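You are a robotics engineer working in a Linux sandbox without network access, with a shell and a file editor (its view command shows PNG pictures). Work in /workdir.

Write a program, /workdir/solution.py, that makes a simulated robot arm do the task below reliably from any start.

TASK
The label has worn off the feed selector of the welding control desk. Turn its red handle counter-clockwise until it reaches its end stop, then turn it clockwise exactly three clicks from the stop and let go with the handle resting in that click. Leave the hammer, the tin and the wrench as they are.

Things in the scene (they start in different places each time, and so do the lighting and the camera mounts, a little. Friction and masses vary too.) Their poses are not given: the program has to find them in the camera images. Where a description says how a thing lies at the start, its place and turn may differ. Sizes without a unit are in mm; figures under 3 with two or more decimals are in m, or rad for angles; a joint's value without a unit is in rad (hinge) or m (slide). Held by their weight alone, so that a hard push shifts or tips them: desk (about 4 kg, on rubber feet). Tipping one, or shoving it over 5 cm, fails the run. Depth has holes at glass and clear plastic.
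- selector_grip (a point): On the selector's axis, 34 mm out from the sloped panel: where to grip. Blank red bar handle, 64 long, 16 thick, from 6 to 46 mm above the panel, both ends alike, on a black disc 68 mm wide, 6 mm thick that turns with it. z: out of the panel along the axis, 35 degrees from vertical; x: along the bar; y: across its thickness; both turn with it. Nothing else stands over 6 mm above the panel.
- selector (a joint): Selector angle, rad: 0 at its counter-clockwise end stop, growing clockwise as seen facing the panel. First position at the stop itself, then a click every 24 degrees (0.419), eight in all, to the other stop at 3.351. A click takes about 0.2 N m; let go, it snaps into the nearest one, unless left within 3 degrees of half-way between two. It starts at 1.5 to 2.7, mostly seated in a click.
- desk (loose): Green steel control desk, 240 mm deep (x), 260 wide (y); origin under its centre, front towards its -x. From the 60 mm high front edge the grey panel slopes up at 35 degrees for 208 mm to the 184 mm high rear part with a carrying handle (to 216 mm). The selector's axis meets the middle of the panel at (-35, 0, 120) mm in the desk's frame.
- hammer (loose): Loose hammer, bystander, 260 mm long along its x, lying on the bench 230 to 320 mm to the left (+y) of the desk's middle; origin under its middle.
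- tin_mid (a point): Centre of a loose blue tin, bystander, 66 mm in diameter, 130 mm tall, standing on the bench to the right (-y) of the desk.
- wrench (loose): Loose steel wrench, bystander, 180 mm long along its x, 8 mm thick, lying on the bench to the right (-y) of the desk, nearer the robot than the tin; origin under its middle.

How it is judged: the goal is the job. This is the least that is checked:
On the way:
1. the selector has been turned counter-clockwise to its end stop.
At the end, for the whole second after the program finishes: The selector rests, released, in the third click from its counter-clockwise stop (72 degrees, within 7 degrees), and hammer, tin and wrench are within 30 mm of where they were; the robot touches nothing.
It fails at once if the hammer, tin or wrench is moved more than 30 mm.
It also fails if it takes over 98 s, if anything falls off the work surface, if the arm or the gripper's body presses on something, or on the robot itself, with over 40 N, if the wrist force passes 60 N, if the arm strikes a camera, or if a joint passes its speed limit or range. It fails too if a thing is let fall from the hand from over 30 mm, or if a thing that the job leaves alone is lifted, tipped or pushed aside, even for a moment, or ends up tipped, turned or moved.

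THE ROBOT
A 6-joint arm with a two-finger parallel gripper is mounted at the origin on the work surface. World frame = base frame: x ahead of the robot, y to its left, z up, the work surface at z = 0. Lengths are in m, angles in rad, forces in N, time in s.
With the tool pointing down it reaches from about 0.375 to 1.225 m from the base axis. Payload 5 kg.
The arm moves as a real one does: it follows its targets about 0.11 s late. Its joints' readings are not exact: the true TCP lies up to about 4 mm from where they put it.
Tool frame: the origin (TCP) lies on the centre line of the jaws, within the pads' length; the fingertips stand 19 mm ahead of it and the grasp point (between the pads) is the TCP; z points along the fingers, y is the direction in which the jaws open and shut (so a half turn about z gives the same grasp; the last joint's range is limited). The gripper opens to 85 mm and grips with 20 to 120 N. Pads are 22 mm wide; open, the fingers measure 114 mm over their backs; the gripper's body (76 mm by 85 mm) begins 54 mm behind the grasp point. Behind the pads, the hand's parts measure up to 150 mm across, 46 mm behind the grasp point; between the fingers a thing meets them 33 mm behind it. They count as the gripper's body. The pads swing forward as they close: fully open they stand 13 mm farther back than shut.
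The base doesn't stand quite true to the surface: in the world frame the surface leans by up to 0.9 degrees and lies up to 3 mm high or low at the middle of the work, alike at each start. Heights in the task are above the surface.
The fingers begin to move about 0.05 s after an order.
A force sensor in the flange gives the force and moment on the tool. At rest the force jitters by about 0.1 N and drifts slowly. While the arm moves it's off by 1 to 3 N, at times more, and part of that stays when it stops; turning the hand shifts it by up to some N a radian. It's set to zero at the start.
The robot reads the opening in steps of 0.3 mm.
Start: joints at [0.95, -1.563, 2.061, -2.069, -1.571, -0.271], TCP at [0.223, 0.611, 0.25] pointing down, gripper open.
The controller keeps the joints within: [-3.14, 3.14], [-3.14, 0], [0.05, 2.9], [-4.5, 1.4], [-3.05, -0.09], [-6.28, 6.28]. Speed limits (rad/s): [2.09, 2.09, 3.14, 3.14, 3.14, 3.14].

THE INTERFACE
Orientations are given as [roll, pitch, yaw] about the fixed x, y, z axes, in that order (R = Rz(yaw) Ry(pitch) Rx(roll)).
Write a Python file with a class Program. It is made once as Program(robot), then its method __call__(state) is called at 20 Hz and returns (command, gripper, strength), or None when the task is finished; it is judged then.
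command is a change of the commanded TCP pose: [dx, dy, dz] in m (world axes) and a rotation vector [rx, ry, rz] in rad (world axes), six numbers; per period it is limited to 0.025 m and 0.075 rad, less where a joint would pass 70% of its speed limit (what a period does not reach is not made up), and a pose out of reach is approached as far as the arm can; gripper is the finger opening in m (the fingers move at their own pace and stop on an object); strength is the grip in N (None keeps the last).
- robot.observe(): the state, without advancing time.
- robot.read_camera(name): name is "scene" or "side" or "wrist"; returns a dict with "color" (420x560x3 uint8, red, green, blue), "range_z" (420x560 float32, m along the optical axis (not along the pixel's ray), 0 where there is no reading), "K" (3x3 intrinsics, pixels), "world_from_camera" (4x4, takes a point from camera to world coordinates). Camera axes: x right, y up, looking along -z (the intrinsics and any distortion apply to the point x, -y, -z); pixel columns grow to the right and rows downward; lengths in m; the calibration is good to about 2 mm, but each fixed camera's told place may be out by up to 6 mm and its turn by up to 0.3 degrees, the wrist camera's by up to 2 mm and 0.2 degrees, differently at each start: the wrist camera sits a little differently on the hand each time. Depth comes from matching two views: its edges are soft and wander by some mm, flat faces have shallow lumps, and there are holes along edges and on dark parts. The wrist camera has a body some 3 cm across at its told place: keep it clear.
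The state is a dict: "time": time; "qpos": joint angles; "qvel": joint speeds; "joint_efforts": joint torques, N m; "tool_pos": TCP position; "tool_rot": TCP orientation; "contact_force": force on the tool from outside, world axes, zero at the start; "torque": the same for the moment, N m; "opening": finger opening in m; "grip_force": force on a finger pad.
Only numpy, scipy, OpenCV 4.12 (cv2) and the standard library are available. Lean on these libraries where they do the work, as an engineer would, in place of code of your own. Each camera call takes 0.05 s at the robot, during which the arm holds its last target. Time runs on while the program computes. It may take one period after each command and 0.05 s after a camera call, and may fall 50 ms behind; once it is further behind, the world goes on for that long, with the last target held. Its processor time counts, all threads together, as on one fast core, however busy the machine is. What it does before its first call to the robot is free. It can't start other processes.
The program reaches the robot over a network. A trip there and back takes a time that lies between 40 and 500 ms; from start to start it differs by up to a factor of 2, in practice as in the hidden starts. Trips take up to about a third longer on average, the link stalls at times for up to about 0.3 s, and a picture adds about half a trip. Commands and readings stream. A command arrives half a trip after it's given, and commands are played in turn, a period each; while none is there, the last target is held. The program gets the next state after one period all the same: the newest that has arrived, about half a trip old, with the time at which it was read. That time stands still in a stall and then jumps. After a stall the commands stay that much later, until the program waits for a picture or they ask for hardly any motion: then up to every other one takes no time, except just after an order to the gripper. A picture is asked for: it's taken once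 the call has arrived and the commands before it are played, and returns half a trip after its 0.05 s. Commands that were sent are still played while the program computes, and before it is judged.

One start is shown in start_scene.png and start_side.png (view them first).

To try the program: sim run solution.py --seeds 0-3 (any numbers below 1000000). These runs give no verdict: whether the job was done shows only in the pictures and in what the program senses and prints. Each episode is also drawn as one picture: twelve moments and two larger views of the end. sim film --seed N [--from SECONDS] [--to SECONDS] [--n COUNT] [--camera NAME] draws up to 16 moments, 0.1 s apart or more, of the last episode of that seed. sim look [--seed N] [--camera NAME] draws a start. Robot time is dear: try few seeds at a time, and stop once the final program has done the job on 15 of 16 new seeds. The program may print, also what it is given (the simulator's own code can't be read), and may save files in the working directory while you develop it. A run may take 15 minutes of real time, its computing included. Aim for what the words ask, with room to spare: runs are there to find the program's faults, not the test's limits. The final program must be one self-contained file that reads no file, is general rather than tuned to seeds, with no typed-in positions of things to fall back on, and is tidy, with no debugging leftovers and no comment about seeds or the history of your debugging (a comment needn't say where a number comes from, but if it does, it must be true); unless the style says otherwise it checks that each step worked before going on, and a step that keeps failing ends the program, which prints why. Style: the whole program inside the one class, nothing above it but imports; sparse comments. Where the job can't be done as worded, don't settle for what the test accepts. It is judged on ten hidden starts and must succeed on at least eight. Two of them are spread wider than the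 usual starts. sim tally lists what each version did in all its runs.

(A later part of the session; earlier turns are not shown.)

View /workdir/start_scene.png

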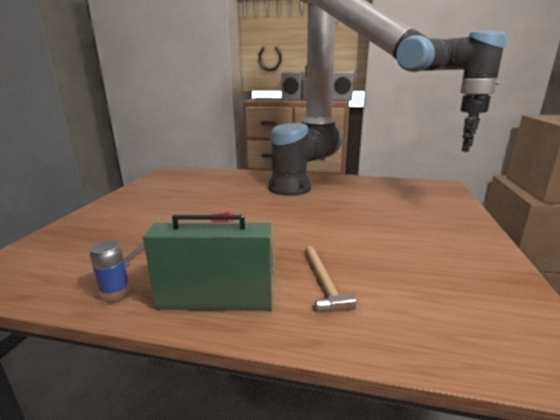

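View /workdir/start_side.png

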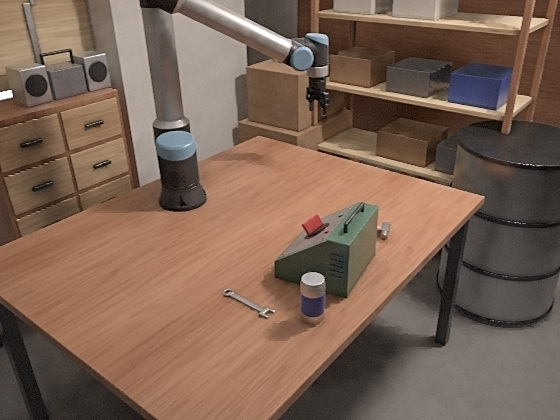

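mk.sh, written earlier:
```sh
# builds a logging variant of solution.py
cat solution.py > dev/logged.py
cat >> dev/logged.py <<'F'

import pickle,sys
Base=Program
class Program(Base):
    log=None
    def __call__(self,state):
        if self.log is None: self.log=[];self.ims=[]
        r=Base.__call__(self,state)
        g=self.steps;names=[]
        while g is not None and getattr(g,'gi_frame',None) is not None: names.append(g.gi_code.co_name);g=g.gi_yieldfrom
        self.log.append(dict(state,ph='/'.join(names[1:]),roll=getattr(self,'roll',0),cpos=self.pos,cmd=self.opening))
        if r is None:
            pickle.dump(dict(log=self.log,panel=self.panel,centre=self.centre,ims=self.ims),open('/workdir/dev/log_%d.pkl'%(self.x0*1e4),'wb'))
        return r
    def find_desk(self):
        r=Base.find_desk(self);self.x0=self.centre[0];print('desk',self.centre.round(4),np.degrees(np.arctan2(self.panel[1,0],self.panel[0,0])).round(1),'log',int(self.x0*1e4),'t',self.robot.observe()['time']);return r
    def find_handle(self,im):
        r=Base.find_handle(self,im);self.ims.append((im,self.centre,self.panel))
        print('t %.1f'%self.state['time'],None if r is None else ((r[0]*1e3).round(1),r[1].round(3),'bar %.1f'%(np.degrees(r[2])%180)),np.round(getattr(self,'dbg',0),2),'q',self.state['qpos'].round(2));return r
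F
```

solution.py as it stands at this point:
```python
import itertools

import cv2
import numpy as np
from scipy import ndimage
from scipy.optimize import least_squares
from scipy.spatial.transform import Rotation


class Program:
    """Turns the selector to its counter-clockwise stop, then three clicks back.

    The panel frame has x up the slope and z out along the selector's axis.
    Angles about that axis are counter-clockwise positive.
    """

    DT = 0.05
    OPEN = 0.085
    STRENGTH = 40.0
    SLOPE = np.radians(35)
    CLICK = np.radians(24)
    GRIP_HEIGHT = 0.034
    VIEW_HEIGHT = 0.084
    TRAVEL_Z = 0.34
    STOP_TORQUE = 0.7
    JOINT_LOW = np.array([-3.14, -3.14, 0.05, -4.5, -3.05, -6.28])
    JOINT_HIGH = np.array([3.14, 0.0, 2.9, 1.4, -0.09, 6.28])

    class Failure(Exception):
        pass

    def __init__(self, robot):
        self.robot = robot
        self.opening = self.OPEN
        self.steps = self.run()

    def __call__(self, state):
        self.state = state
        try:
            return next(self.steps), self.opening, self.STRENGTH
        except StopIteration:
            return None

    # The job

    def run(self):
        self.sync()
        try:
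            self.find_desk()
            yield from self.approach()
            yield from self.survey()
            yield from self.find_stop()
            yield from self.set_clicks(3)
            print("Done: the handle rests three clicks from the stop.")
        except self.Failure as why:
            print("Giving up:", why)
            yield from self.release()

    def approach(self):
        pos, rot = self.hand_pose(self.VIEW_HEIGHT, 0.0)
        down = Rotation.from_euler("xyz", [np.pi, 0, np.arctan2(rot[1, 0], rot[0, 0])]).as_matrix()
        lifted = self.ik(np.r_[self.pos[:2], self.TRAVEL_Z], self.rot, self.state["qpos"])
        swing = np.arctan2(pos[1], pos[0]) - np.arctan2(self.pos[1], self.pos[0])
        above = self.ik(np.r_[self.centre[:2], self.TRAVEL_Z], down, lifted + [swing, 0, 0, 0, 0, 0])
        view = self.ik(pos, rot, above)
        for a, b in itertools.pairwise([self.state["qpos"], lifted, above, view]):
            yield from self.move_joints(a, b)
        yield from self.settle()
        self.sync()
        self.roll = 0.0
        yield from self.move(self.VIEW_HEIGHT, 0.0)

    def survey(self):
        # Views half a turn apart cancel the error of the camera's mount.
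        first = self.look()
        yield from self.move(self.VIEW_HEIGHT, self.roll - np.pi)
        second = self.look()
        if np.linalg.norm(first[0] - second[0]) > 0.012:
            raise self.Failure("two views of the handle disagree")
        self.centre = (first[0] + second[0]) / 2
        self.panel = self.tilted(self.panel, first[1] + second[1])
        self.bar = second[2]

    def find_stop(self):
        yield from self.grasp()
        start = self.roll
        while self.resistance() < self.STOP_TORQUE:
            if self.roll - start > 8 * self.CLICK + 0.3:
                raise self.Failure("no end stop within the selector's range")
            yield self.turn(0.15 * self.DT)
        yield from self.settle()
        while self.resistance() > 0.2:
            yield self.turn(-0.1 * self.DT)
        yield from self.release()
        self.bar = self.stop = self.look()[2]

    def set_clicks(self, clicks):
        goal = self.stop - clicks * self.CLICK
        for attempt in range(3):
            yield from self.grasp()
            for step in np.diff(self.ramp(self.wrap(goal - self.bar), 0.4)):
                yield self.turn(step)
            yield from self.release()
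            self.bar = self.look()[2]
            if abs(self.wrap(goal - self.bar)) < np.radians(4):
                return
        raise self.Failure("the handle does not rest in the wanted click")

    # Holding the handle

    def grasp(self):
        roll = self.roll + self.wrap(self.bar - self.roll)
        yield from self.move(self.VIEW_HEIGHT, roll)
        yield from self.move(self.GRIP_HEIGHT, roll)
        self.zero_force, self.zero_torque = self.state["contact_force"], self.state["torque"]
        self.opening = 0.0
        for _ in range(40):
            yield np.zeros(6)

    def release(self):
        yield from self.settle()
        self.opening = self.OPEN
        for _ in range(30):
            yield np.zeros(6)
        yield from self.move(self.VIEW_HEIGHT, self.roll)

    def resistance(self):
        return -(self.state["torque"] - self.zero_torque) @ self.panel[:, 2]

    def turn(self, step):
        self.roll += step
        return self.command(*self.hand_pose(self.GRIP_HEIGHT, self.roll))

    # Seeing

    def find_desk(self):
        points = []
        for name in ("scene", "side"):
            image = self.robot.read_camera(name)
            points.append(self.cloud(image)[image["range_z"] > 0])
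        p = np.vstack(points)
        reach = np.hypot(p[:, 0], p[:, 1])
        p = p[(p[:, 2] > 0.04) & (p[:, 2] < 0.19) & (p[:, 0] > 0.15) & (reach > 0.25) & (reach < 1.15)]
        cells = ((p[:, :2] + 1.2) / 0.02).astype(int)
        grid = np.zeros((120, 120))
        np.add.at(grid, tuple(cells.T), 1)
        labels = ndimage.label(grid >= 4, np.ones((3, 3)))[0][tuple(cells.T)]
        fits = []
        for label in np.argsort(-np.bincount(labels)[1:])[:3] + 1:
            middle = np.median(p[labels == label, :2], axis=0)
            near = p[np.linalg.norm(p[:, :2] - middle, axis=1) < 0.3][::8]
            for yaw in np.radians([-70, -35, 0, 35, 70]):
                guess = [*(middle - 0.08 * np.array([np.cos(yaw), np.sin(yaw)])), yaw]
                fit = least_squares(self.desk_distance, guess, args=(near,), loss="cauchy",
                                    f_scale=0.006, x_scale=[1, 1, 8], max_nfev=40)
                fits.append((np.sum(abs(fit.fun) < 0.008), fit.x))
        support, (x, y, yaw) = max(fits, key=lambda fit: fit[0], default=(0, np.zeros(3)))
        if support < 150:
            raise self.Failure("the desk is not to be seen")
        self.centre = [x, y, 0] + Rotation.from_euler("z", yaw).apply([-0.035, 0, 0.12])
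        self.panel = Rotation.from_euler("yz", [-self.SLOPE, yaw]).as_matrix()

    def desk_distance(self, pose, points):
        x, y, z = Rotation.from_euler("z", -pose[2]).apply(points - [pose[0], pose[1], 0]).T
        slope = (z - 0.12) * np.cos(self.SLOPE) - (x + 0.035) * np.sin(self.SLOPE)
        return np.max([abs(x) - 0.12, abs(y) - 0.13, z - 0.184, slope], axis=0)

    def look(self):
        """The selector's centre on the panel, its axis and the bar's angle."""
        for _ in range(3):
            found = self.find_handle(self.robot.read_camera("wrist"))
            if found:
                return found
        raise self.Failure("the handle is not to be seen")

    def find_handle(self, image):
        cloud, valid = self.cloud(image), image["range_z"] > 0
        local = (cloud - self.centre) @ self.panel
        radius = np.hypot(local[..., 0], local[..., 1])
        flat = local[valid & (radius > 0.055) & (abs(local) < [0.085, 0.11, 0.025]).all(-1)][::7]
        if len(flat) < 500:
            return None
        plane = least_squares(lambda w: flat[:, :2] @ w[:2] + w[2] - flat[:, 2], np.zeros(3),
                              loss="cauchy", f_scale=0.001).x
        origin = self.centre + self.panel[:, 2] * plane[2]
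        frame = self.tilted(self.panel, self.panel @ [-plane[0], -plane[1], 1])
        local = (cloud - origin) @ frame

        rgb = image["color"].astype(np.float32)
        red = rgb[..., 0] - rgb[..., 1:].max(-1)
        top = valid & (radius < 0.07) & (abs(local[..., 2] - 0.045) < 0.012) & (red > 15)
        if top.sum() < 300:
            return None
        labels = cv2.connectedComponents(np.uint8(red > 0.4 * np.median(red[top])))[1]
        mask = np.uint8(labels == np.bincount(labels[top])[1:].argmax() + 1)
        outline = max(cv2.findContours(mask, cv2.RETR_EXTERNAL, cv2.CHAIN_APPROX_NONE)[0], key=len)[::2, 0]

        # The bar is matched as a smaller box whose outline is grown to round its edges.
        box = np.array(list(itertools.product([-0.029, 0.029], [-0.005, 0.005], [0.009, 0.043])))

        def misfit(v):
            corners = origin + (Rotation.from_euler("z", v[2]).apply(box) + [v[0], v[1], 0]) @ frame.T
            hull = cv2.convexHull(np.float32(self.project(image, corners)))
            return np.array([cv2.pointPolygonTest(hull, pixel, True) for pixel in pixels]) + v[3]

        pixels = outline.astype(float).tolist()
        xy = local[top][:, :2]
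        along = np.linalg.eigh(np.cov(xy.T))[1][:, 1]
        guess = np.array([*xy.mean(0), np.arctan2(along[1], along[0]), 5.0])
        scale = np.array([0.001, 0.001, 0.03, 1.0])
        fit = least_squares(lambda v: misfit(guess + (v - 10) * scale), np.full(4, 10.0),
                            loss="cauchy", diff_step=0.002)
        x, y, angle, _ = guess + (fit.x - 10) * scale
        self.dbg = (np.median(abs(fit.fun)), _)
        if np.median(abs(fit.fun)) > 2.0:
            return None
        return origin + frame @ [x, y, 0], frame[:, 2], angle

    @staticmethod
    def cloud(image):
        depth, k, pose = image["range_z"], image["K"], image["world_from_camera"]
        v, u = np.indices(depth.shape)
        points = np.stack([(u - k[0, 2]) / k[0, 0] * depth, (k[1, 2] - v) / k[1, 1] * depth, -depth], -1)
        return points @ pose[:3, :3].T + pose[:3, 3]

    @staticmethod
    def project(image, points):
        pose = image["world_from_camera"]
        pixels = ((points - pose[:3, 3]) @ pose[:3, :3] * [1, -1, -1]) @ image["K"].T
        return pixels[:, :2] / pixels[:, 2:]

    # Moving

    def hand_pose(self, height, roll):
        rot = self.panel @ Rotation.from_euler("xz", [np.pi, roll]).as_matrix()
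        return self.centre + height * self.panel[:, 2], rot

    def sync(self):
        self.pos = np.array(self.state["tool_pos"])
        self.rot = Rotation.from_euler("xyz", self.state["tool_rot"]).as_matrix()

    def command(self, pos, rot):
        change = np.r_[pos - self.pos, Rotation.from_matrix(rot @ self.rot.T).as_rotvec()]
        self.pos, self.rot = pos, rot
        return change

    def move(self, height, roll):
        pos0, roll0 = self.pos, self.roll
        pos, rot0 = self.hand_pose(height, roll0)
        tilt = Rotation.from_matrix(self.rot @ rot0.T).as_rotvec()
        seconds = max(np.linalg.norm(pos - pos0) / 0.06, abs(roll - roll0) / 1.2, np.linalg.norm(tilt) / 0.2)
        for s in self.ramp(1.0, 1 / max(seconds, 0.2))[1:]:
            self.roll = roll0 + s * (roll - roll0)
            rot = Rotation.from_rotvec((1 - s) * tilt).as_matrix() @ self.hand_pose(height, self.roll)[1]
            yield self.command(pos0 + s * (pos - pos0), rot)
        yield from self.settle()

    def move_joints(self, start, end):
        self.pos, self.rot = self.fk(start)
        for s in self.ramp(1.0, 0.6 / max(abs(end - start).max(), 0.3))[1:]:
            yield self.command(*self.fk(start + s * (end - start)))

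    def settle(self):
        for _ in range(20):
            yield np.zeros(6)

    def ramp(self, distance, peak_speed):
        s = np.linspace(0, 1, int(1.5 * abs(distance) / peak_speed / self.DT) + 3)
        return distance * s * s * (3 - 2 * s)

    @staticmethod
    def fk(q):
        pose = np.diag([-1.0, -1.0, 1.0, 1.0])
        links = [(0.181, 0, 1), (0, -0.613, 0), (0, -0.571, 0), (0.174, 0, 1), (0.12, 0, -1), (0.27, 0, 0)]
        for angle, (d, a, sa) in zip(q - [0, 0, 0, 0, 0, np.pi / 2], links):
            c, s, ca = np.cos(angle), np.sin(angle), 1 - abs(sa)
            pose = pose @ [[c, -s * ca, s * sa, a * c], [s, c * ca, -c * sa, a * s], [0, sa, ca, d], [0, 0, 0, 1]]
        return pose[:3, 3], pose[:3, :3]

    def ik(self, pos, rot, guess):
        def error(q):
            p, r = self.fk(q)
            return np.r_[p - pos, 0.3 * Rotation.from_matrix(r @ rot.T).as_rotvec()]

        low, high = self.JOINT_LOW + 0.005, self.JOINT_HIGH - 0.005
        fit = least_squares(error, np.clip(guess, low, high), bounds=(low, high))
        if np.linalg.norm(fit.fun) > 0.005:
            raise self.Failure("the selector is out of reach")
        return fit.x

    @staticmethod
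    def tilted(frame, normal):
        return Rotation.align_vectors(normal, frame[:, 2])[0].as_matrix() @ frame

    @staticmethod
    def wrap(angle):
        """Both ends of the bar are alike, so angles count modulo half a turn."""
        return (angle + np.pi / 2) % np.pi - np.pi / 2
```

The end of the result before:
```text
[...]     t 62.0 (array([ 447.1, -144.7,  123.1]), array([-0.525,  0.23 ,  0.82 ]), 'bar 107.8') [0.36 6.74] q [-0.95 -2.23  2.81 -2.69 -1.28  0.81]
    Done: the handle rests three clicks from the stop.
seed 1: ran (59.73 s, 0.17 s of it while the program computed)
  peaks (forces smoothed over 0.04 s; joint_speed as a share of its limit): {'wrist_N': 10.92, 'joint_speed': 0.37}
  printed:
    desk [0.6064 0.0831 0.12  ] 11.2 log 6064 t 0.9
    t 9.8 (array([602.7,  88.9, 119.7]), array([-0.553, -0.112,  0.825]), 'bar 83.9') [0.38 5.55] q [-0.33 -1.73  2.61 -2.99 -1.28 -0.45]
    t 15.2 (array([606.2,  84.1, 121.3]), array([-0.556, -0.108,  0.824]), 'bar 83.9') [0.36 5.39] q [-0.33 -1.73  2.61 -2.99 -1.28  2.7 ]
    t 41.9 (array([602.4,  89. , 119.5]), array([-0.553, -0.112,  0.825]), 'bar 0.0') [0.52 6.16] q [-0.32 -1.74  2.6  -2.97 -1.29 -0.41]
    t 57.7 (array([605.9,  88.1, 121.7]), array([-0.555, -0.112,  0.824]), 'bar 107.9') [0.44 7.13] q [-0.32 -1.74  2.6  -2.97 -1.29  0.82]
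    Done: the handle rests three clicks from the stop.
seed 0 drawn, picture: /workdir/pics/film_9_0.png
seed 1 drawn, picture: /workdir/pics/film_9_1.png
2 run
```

```bash
cd /workdir; python3 dev/plot.py 4428 6064
```

View /workdir/dev/o.png

View /workdir/pics/film_9_0.png

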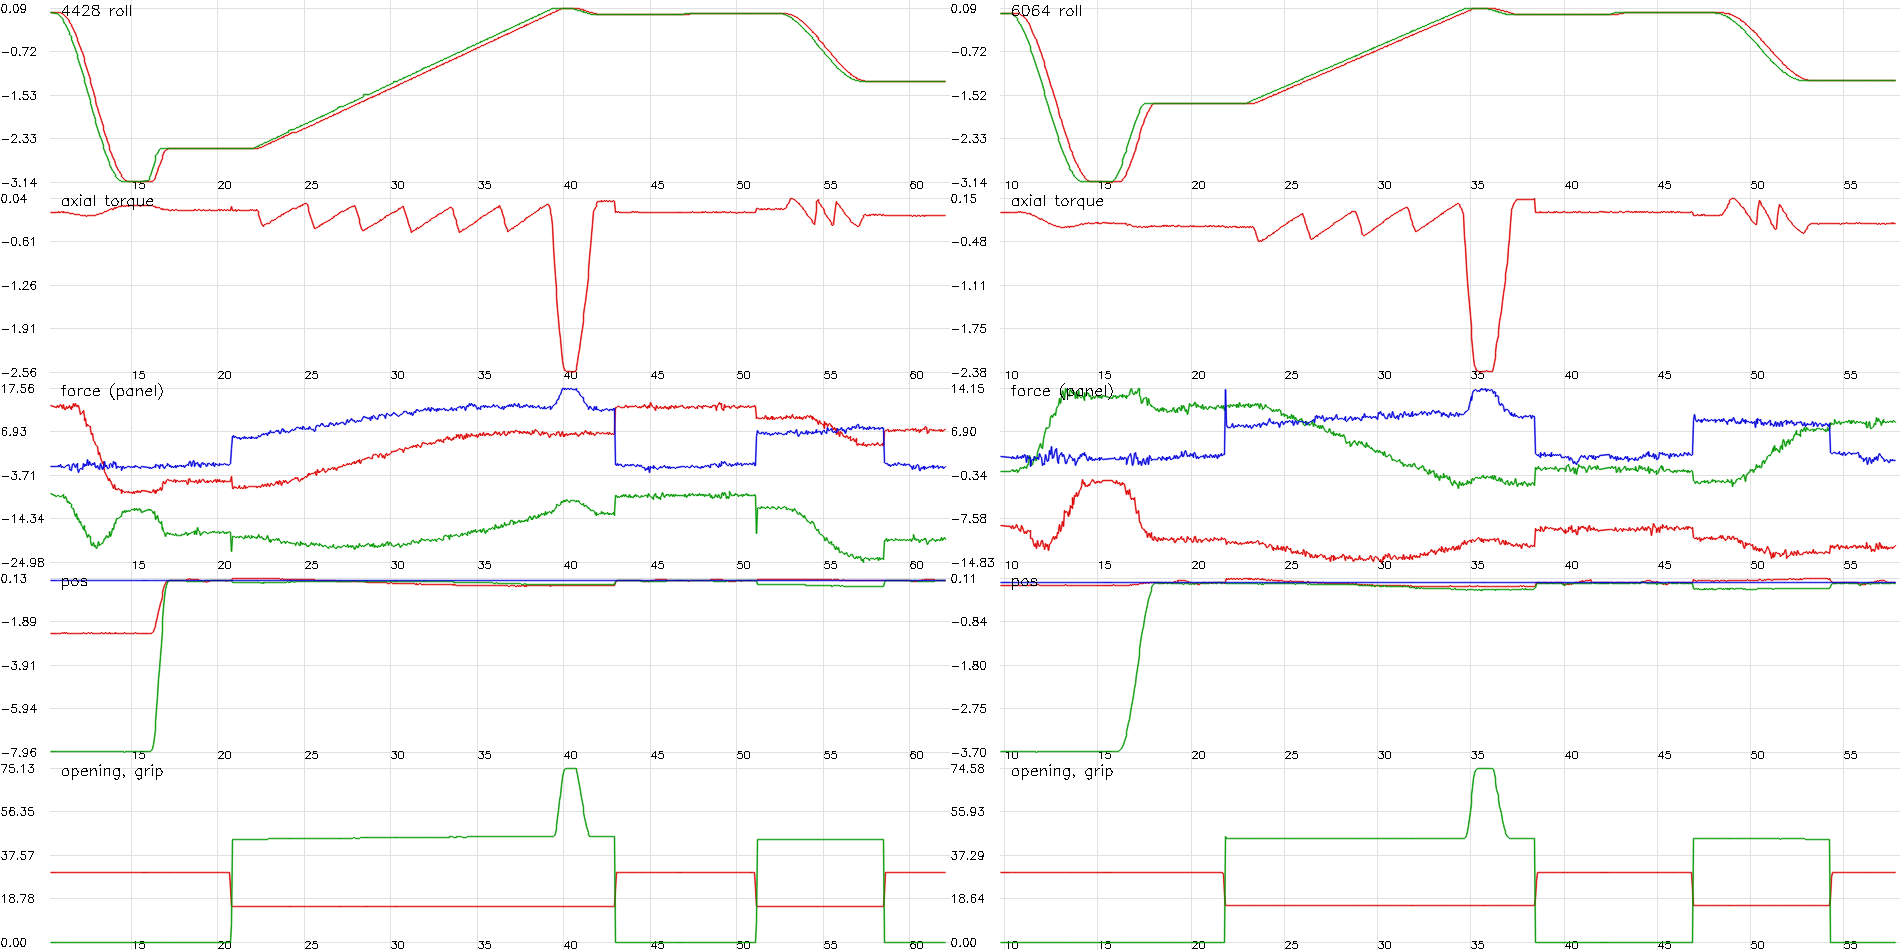

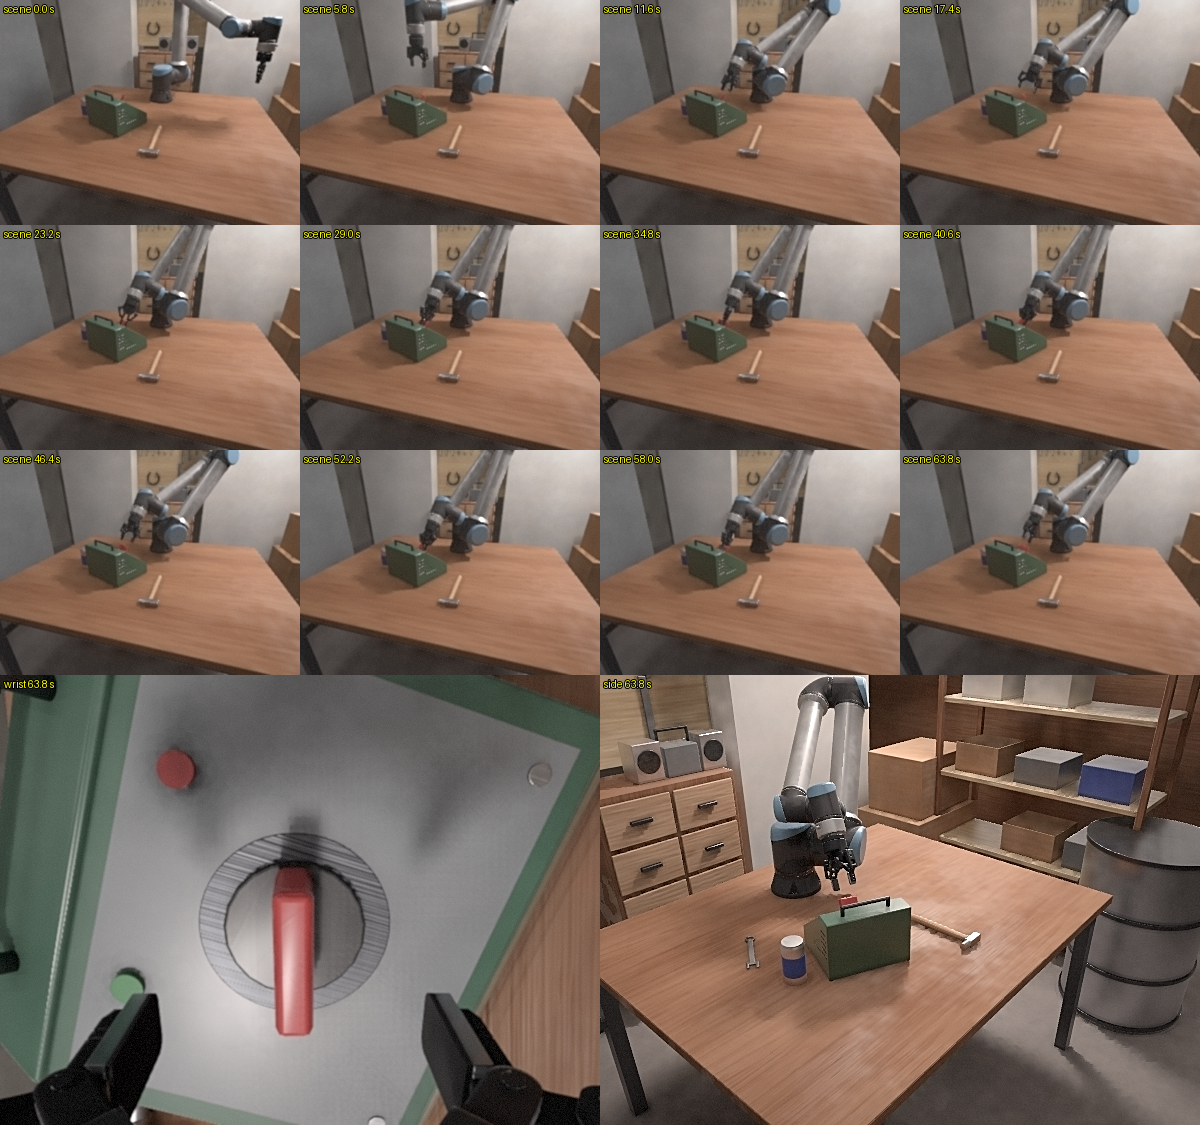

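```bash
cd /workdir; cp solution.py dev/v1.py; python3 - <<'E'
s=open('solution.py').read()
def between(a,b,new):
    global s
    i=s.index(a);j=s.index(b,i);s=s[:i]+new+s[j:]
s=s.replace("from scipy.spatial.transform","from scipy.spatial import ConvexHull\nfrom scipy.spatial.transform")
s=s.replace("STRENGTH = 40.0","STRENGTH = 30.0").replace("    STOP_TORQUE = 0.7\n","    STOP_TORQUE = 0.55\n    FREE_TURN = 1.2  # the selector starts farther than this from its stop\n    TRIES = 3\n")
s=s.replace("""        self.opening = self.OPEN
        self.steps""","""        self.opening = self.OPEN
        self.roll = 0.0
        self.steps""")
s=s.replace("""            print("Giving up:", why)
            yield from self.release()
""","""            print("Giving up:", why)
            self.opening = self.OPEN
            for _ in range(20):
                yield np.zeros(6)
""")
s=s.replace("""        self.sync()
        self.roll = 0.0
""","""        self.sync()
""")
between("    def find_stop","    # Seeing",'''    def find_stop(self):
        for attempt in range(self.TRIES):
            yield from self.grasp()
            yield from self.turn_to_stop(self.FREE_TURN if attempt == 0 else 0.0)
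            yield from self.release()
            self.bar = self.stop = self.look()[2]
            if abs(self.wrap(self.stop - self.roll)) < self.CLICK / 3:
                return
        raise self.Failure("the handle does not stay at its stop")

    def set_clicks(self, clicks):
        goal = self.stop - clicks * self.CLICK
        for _ in range(self.TRIES):
            yield from self.grasp()
            yield from self.turn_by(self.wrap(goal - self.bar))
            yield from self.release()
            self.bar = self.look()[2]
            if abs(self.wrap(goal - self.bar)) < np.radians(4):
                return
        raise self.Failure("the handle does not rest in the wanted click")

    # Holding the handle

    def grasp(self):
        for _ in range(self.TRIES):
            yield from self.move(self.VIEW_HEIGHT, self.roll + self.wrap(self.bar - self.roll))
            self.free_force, self.free_torque = self.state["contact_force"], self.axial_torque()
            if (yield from self.descend()):
                self.opening = 0.0
                yield from self.wait(lambda: self.state["grip_force"] > self.STRENGTH / 2)
                yield from self.wait(lambda: False, 0.3)
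                if abs(self.state["opening"] - 0.016) < 0.004:
                    return
            yield from self.release()
            yield from self.survey()
        raise self.Failure("the handle cannot be gripped")

    def descend(self):
        for command in self.move(self.GRIP_HEIGHT, self.roll):
            yield command
            if self.load() > 15:
                return False
        return True

    def release(self):
        self.opening = self.OPEN
        if not (yield from self.wait(lambda: self.state["opening"] > self.OPEN - 0.005)):
            raise self.Failure("the fingers do not open")
        yield from self.move(self.VIEW_HEIGHT, self.roll)

    def turn_to_stop(self, free_turn):
        start = self.roll
        trace = [(self.measured_roll(), self.free_torque)]
        while self.roll - start < 8 * self.CLICK + 0.2:
            # The torque averaged over the last click follows the sensor's drift.
            rolls, torques = np.array(trace).T
            rest = np.interp(rolls[-1] - np.linspace(0, self.CLICK, 25), rolls, torques, self.free_torque).mean()
            if rest - self.axial_torque() > self.STOP_TORQUE:
                contact = self.measured_roll()
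                yield from self.settle()
                if rest - self.axial_torque() > self.STOP_TORQUE:
                    yield from self.turn_by(contact - 0.025 - self.roll)
                    return
            if self.measured_roll() > rolls[-1]:
                trace.append((self.measured_roll(), self.axial_torque()))
            # Creep wherever the stop may come, as it is felt only after the link's delay.
            yield self.turn((0.3 if self.roll - start < free_turn else 0.07) * self.DT)
        raise self.Failure("no end stop within the selector's range")

    def turn_by(self, angle):
        for step in np.diff(self.ramp(angle, 0.5)):
            yield self.turn(step)
        yield from self.settle()

    def turn(self, step):
        if self.load() > 45 or abs(self.axial_torque() - self.free_torque) > 3.5:
            raise self.Failure("the handle binds")
        self.roll += step
        return self.command(*self.hand_pose(self.GRIP_HEIGHT, self.roll))

    def load(self):
        return np.linalg.norm(self.state["contact_force"] - self.free_force)

    def axial_torque(self):
        return self.state["torque"] @ self.panel[:, 2]

    def measured_roll(self):
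        return self.roll + self.pose_error()[1] @ self.panel[:, 2]

''')
between("        # The bar is matched","    @staticmethod\n    def cloud",'''        box = np.array(list(itertools.product([-0.032, 0.032], [-0.008, 0.008], [0.006, 0.046])))

        def misfit(guess):
            x, y, angle, bleed = guess
            corners = origin + (Rotation.from_euler("z", angle).apply(box) + [x, y, 0]) @ frame.T
            edges = ConvexHull(self.project(image, corners)).equations
            return (outline @ edges[:, :2].T + edges[:, 2]).max(1) - bleed

        xy = local[top][:, :2]
        along = np.linalg.eigh(np.cov(xy.T))[1][:, 1]
        fit = least_squares(misfit, [*xy.mean(0), np.arctan2(along[1], along[0]), 0.0],
                            loss="soft_l1", x_scale=[0.001, 0.001, 0.03, 1.0])
        if np.median(abs(fit.fun)) > 2.5:
            return None
        return origin + frame[:, :2] @ fit.x[:2], frame[:, 2], fit.x[2]

''')
s=s.replace("[::2, 0]\n\n        box","[:, 0]\n        box").replace("for _ in range(3):\n            found","for _ in range(self.TRIES):\n            found")
s=s.replace('''    def command(self''','''    def pose_error(self):
        turn = Rotation.from_euler("xyz", self.state["tool_rot"]) * Rotation.from_matrix(self.rot.T)
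        return self.state["tool_pos"] - self.pos, turn.as_rotvec()

    def command(self''')
between("    def settle","    def ramp",'''    def settle(self):
        def at_rest():
            shift, turn = np.linalg.norm(self.pose_error(), axis=1)
            return shift < 0.004 and turn < 0.03 and abs(self.state["qvel"]).max() < 0.01

        yield from self.wait(lambda: False, 0.3)
        if not (yield from self.wait(at_rest)):
            raise self.Failure("the arm does not reach its target")

    def wait(self, done, seconds=3.0):
        for _ in range(round(seconds / self.DT)):
            yield np.zeros(6)
            if done():
                return True
        return False

''')
s=s.replace("yield from self.wait(lambda: False, 0.3)","yield from self.pause(0.3)").replace("""            for _ in range(20):
                yield np.zeros(6)
""","            yield from self.pause(1.0)\n")
s=s.replace('''    def wait(self, done, seconds=3.0):
        for _ in range(round(seconds / self.DT)):''','''    def pause(self, seconds):
        for _ in range(round(seconds / self.DT)):
            yield np.zeros(6)

    def wait(self, done):
        for _ in range(round(3.0 / self.DT)):''')
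open('solution.py','w').write(s)
E
cat > dev/t.py <<'E'
import sys,glob,pickle,numpy as np,time
sys.path[:0]=['.','dev'];import solution,v1
for f in glob.glob('dev/log_*.pkl'):
    for im,c,F in pickle.load(open(f,'rb'))['ims']:
        o=[]
        for M in(solution,v1):
            p=M.Program(None);p.centre,p.panel=c,F;o.append(p.find_handle(im))
        print(((o[0][0]-o[1][0])*1e3).round(2),np.degrees(p.wrap(o[0][2]-o[1][2])).round(2))
E
python3 dev/t.py; sed -i "s/,np.round(getattr(self,'dbg',0),2)//" dev/mk.sh
python3 - <<'E'
s=open('/workdir/dev/mk.sh').read()
s=s.replace("        if r is None:\n","        if r is None:\n            T=np.array([l['torque']@self.panel[:,2] for l in self.log if 'turn_to_stop' in l['ph']] or [0]);print('peak stop torque %.2f'%(T[0]-T.min()),'max q3 %.3f'%max(l['qpos'][2] for l in self.log))\n")
open('/workdir/dev/mk.sh','w').write(s)
E
sh dev/mk.sh; sim run dev/logged.py --seeds 2-5
```

```text
[ 0.4  -0.02  0.26] -0.03
[-0.38 -0.14 -0.27] -0.03
[-0.12 -0.34 -0.13] -0.34
[-0.81  1.51 -0.34] 0.05
[ 0.43 -0.31  0.36] -0.25
[-0.4   0.32 -0.34] -0.34
[ 0.08 -0.13  0.09] 0.01
[-0.08 -0.2   0.01] 0.02
seed 2: ran (58.34 s, 0.1 s of it while the program computed)
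  peaks (forces smoothed over 0.04 s; joint_speed as a share of its limit): {'wrist_N': 19.35, 'joint_speed': 0.37}
  printed:
    desk [ 0.4938 -0.047   0.12  ] 1.7 log 4938 t 0.7583
    t 8.4 (array([492.3, -43.2, 121.6]), array([-0.568, -0.015,  0.823]), 'bar 35.4') q [-0.81 -2.14  2.77 -2.64 -1.13 -0.74]
    t 13.4 (array([494.6, -45.1, 123.2]), array([-0.568, -0.016,  0.823]), 'bar 35.3') q [-0.81 -2.14  2.77 -2.64 -1.13  2.4 ]
    t 45.8 (array([491.5, -43.4, 121. ]), array([-0.568, -0.015,  0.823]), 'bar 179.5') q [-0.8  -2.15  2.77 -2.63 -1.14 -0.72]
    t 56.5 (array([493.3, -41.6, 122.3]), array([-0.568, -0.016,  0.823]), 'bar 107.4') q [-0.8  -2.15  2.77 -2.63 -1.14  0.54]
    Done: the handle rests three clicks from the stop.
    peak stop torque 1.70 max q3 2.782
seed 3: ran (47.49 s, 0.08 s of it while the program computed)
  peaks (forces smoothed over 0.04 s; joint_speed as a share of its limit): {'wrist_N': 17.46, 'joint_speed': 0.37}
  printed:
    desk [0.4682 0.0122 0.12  ] 18.3 log 4681 t 0.9
    t 7.8 (array([469.6,  16.2, 123.1]), array([-0.538, -0.181,  0.823]), 'bar 83.7') q [-0.86 -2.29  2.77 -2.31 -1.01 -1.1 ]
    t 12.9 (array([470.6,  13.4, 123.2]), array([-0.541, -0.176,  0.822]), 'bar 83.7') q [-0.86 -2.29  2.77 -2.31 -1.01  2.04]
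    t 34.2 (array([469.4,  16. , 122.8]), array([-0.538, -0.181,  0.823]), 'bar 179.5') q [-0.84 -2.28  2.76 -2.32 -1.02 -1.06]
    t 45.5 (array([470.2,  16.6, 123.4]), array([-0.541, -0.181,  0.821]), 'bar 107.5') q [-0.84 -2.28  2.76 -2.32 -1.02  0.19]
    Done: the handle rests three clicks from the stop.
    peak stop torque 1.30 max q3 2.795
seed 4: ran (57.25 s, 0.09 s of it while the program computed)
  peaks (forces smoothed over 0.04 s; joint_speed as a share of its limit): {'wrist_N': 4.26, 'joint_speed': 0.37}
  printed:
    desk [0.6259 0.1168 0.12  ] 0.3 log 6259 t 0.65
    t 8.5 (array([628.7, 127.9, 117.5]), array([-0.564, -0.005,  0.826]), 'bar 35.9') q [-0.14 -1.65  2.56 -3.08 -1.49 -0.12]
    t 13.2 (array([628.9, 125.2, 117.6]), array([-0.566, -0.001,  0.824]), 'bar 35.9') q [-0.14 -1.65  2.56 -3.08 -1.49  3.02]
    t 45.0 (array([628. , 127.6, 117. ]), array([-0.564, -0.004,  0.826]), 'bar 0.2') q [-0.12 -1.64  2.54 -3.08 -1.5  -0.09]
    t 55.5 (array([629.3, 128.1, 117.9]), array([-0.566, -0.004,  0.824]), 'bar 108.2') q [-0.12 -1.64  2.54 -3.08 -1.5   1.15]
    Done: the handle rests three clicks from the stop.
    peak stop torque 1.50 max q3 2.558
seed 5: ran (53.98 s, 0.08 s of it while the program computed)
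  peaks (forces smoothed over 0.04 s; joint_speed as a share of its limit): {'wrist_N': 17.38, 'joint_speed': 0.37}
  printed:
    desk [0.5886 0.0539 0.12  ] 2.8 log 5885 t 0.8833
    t 8.8 (array([588.4,  61.1, 120.7]), array([-0.565, -0.031,  0.824]), 'bar 60.6') q [-0.35 -1.77  2.64 -3.01 -1.34 -0.34]
    t 13.8 (array([586.2,  58.4, 119.1]), array([-0.565, -0.029,  0.825]), 'bar 60.0') q [-0.35 -1.77  2.64 -3.01 -1.34  2.81]
    t 40.9 (array([587.4,  60.1, 119.9]), array([-0.565, -0.031,  0.824]), 'bar 0.2') q [-0.34 -1.78  2.64 -3.   -1.35 -0.32]
    t 52.0 (array([587.6,  59.7, 120.1]), array([-0.566, -0.03 ,  0.824]), 'bar 108.1') q [-0.34 -1.78  2.64 -3.   -1.35  0.93]
    Done: the handle rests three clicks from the stop.
    peak stop torque 1.11 max q3 2.643
seed 2 drawn, picture: /workdir/pics/film_13_2.png
seed 3 drawn, picture: /workdir/pics/film_13_3.png
seed 4 drawn, picture: /workdir/pics/film_13_4.png
seed 5 drawn, picture: /workdir/pics/film_13_5.png
4 run
```

```bash
cd /workdir; python3 dev/plot.py 4938 4681 6259 5885
```

View /workdir/dev/o.png

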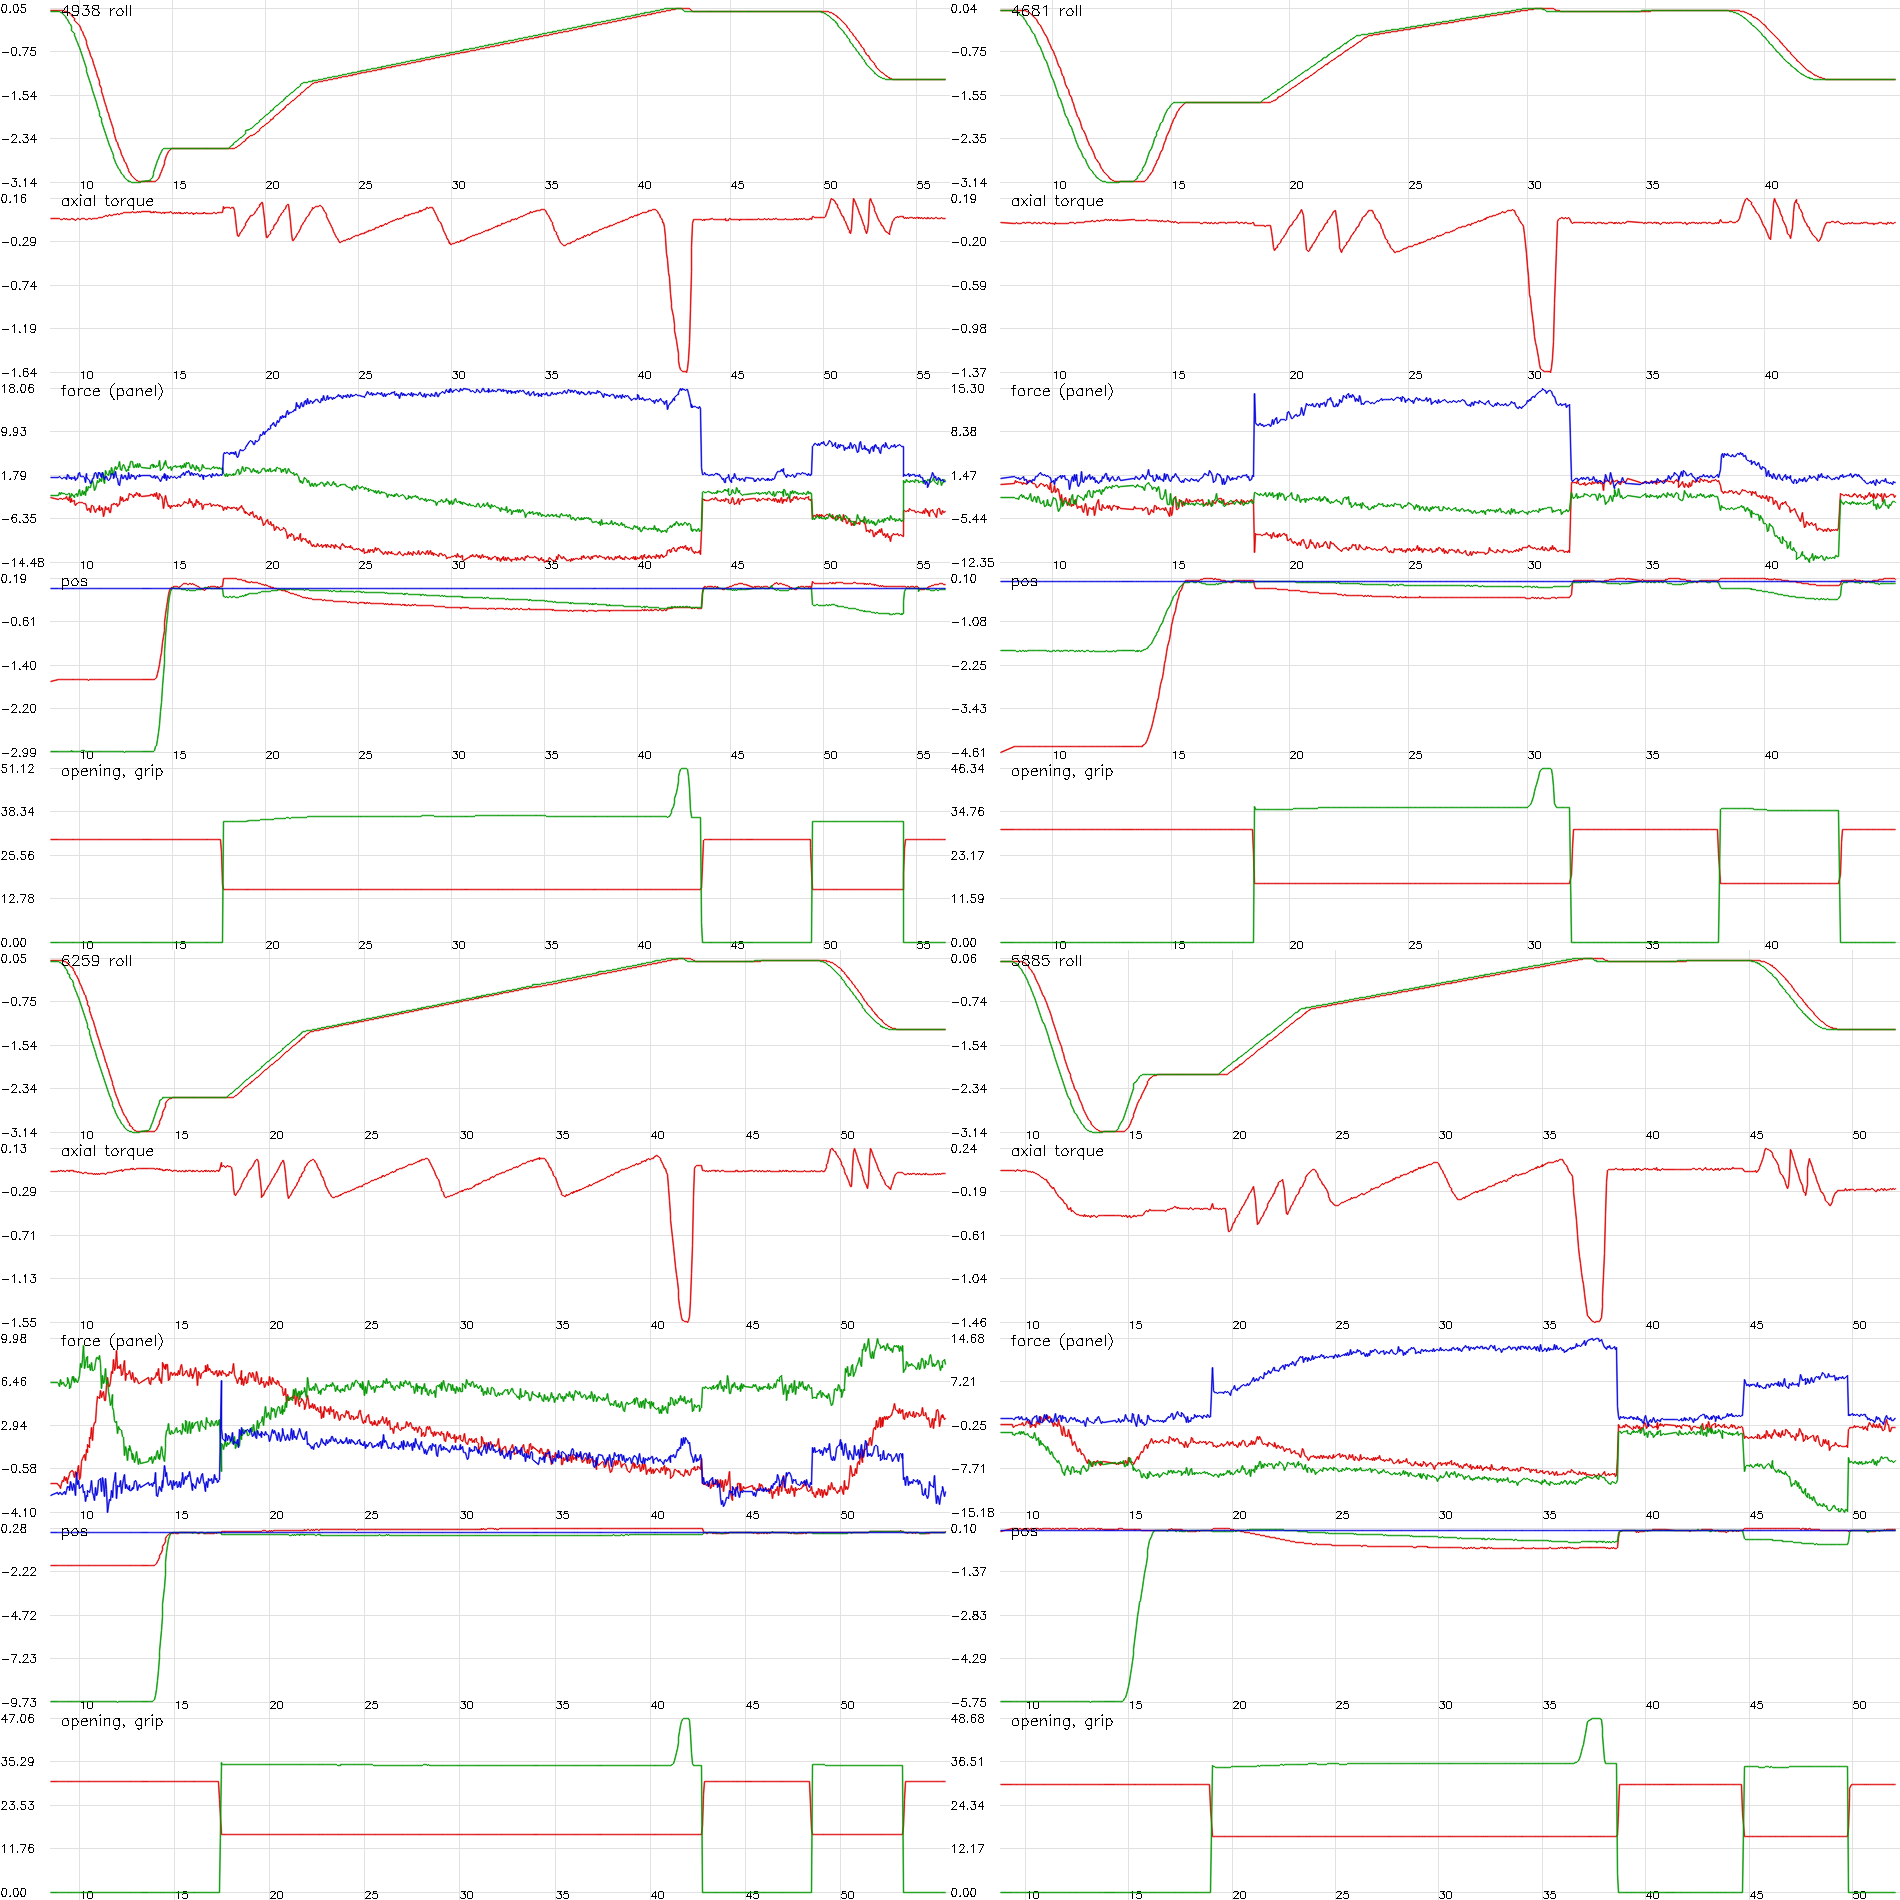

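```bash
cd /workdir; python3 - <<'E'
s=open('solution.py').read()
s=s.replace('''        box = np.array(list(itertools.product([-0.032, 0.032], [-0.008, 0.008], [0.006, 0.046])))
''','''
        # Match the outline of a box with rounded edges: a ball on each corner of a smaller box.
        ball = np.array([d for d in itertools.product([-1, 0, 1], repeat=3) if any(d)])
        ball = 0.003 * ball / np.linalg.norm(ball, axis=1, keepdims=True)
        box = np.vstack([ball + c for c in itertools.product([-0.029, 0.029], [-0.005, 0.005], [0.009, 0.043])])
''')
s=s.replace('''        self.roll += step
        return self.command(*self.hand_pose(self.GRIP_HEIGHT, self.roll))
''','''        # Give way slowly along the axis, so as not to lean on the desk.
        push = (self.state["contact_force"] - self.free_force) @ self.panel[:, 2]
        self.give = np.clip(self.give + 1.5e-5 * push * self.DT, -0.002, 0.002)
        self.roll += step
        return self.command(*self.hand_pose(self.GRIP_HEIGHT + self.give, self.roll))
''')
s=s.replace('''self.axial_torque()
            if (yield from self.descend''','''self.axial_torque()
            self.give = 0.0
            if (yield from self.descend''')
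s=s.replace("red > 0.4 * np","red > 0.33 * np")
open('solution.py','w').write(s)
E
cat > dev/t.py <<'E'
import sys,glob,pickle,numpy as np,time,cv2
sys.path[:0]=['.','dev'];import solution,v1
fc=cv2.findContours;T=[]
def spy(m,*a):
    r=fc(m,*a);spy.c=r[0];return r
cv2.findContours=spy
for f in sorted(glob.glob('dev/log_*.pkl')):
    row=[]
    for im,c,F in pickle.load(open(f,'rb'))['ims'][:4]:
        o=[]
        for M in(v1,solution):
            p=M.Program(None);p.centre,p.panel=c,F;o.append(p.find_handle(im))
        print(((o[0][0]-o[1][0])*1e3).round(2),np.degrees(p.wrap(o[0][2]-o[1][2])).round(2))
        a=im['color'][...,::-1].copy();cv2.drawContours(a,spy.c,-1,(0,255,0));row.append(a[140:370,170:400])
    T.append(np.vstack(row))
cv2.imwrite('dev/o.png',cv2.resize(np.hstack(T[:8]),None,fx=1.3,fy=1.3))
E
python3 dev/t.py
```

View /workdir/dev/o.png

```text
[-0.14  0.16 -0.13] -0.02
[ 0.22 -0.14  0.18] -0.04
[-0.37  0.14 -0.27] -0.15
[ 0.15  0.84 -0.14] 0.19
[-0.2  -0.02 -0.14] 0.01
[ 0.3  -0.03  0.19] 0.13
[-0.52 -0.13 -0.37] 0.1
[ 0.32 -0.5   0.1 ] 0.02
[-0.18  0.2  -0.12] -0.04
[ 0.22 -0.08  0.15] 0.06
[-0.96 -0.03 -0.66] 0.01
[ 0.26 -0.84  0.17] 0.03
[-0.21  0.15 -0.14] 0.19
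[0.26 0.   0.18] 0.05
[0.61 0.04 0.42] 0.34
[ 0.31 -0.85  0.18] 0.05
[-0.26  0.04 -0.17] -0.03
[0.27 0.01 0.19] 0.06
[-0.3   0.14 -0.18] 0.41
[ 0.46 -0.96  0.18] 0.01
[-0.18  0.11 -0.12] 0.07
[ 0.19 -0.14  0.13] 0.06
[ 0.28 -0.04  0.19] -0.1
[ 0.23 -0.84  0.16] -0.13
```

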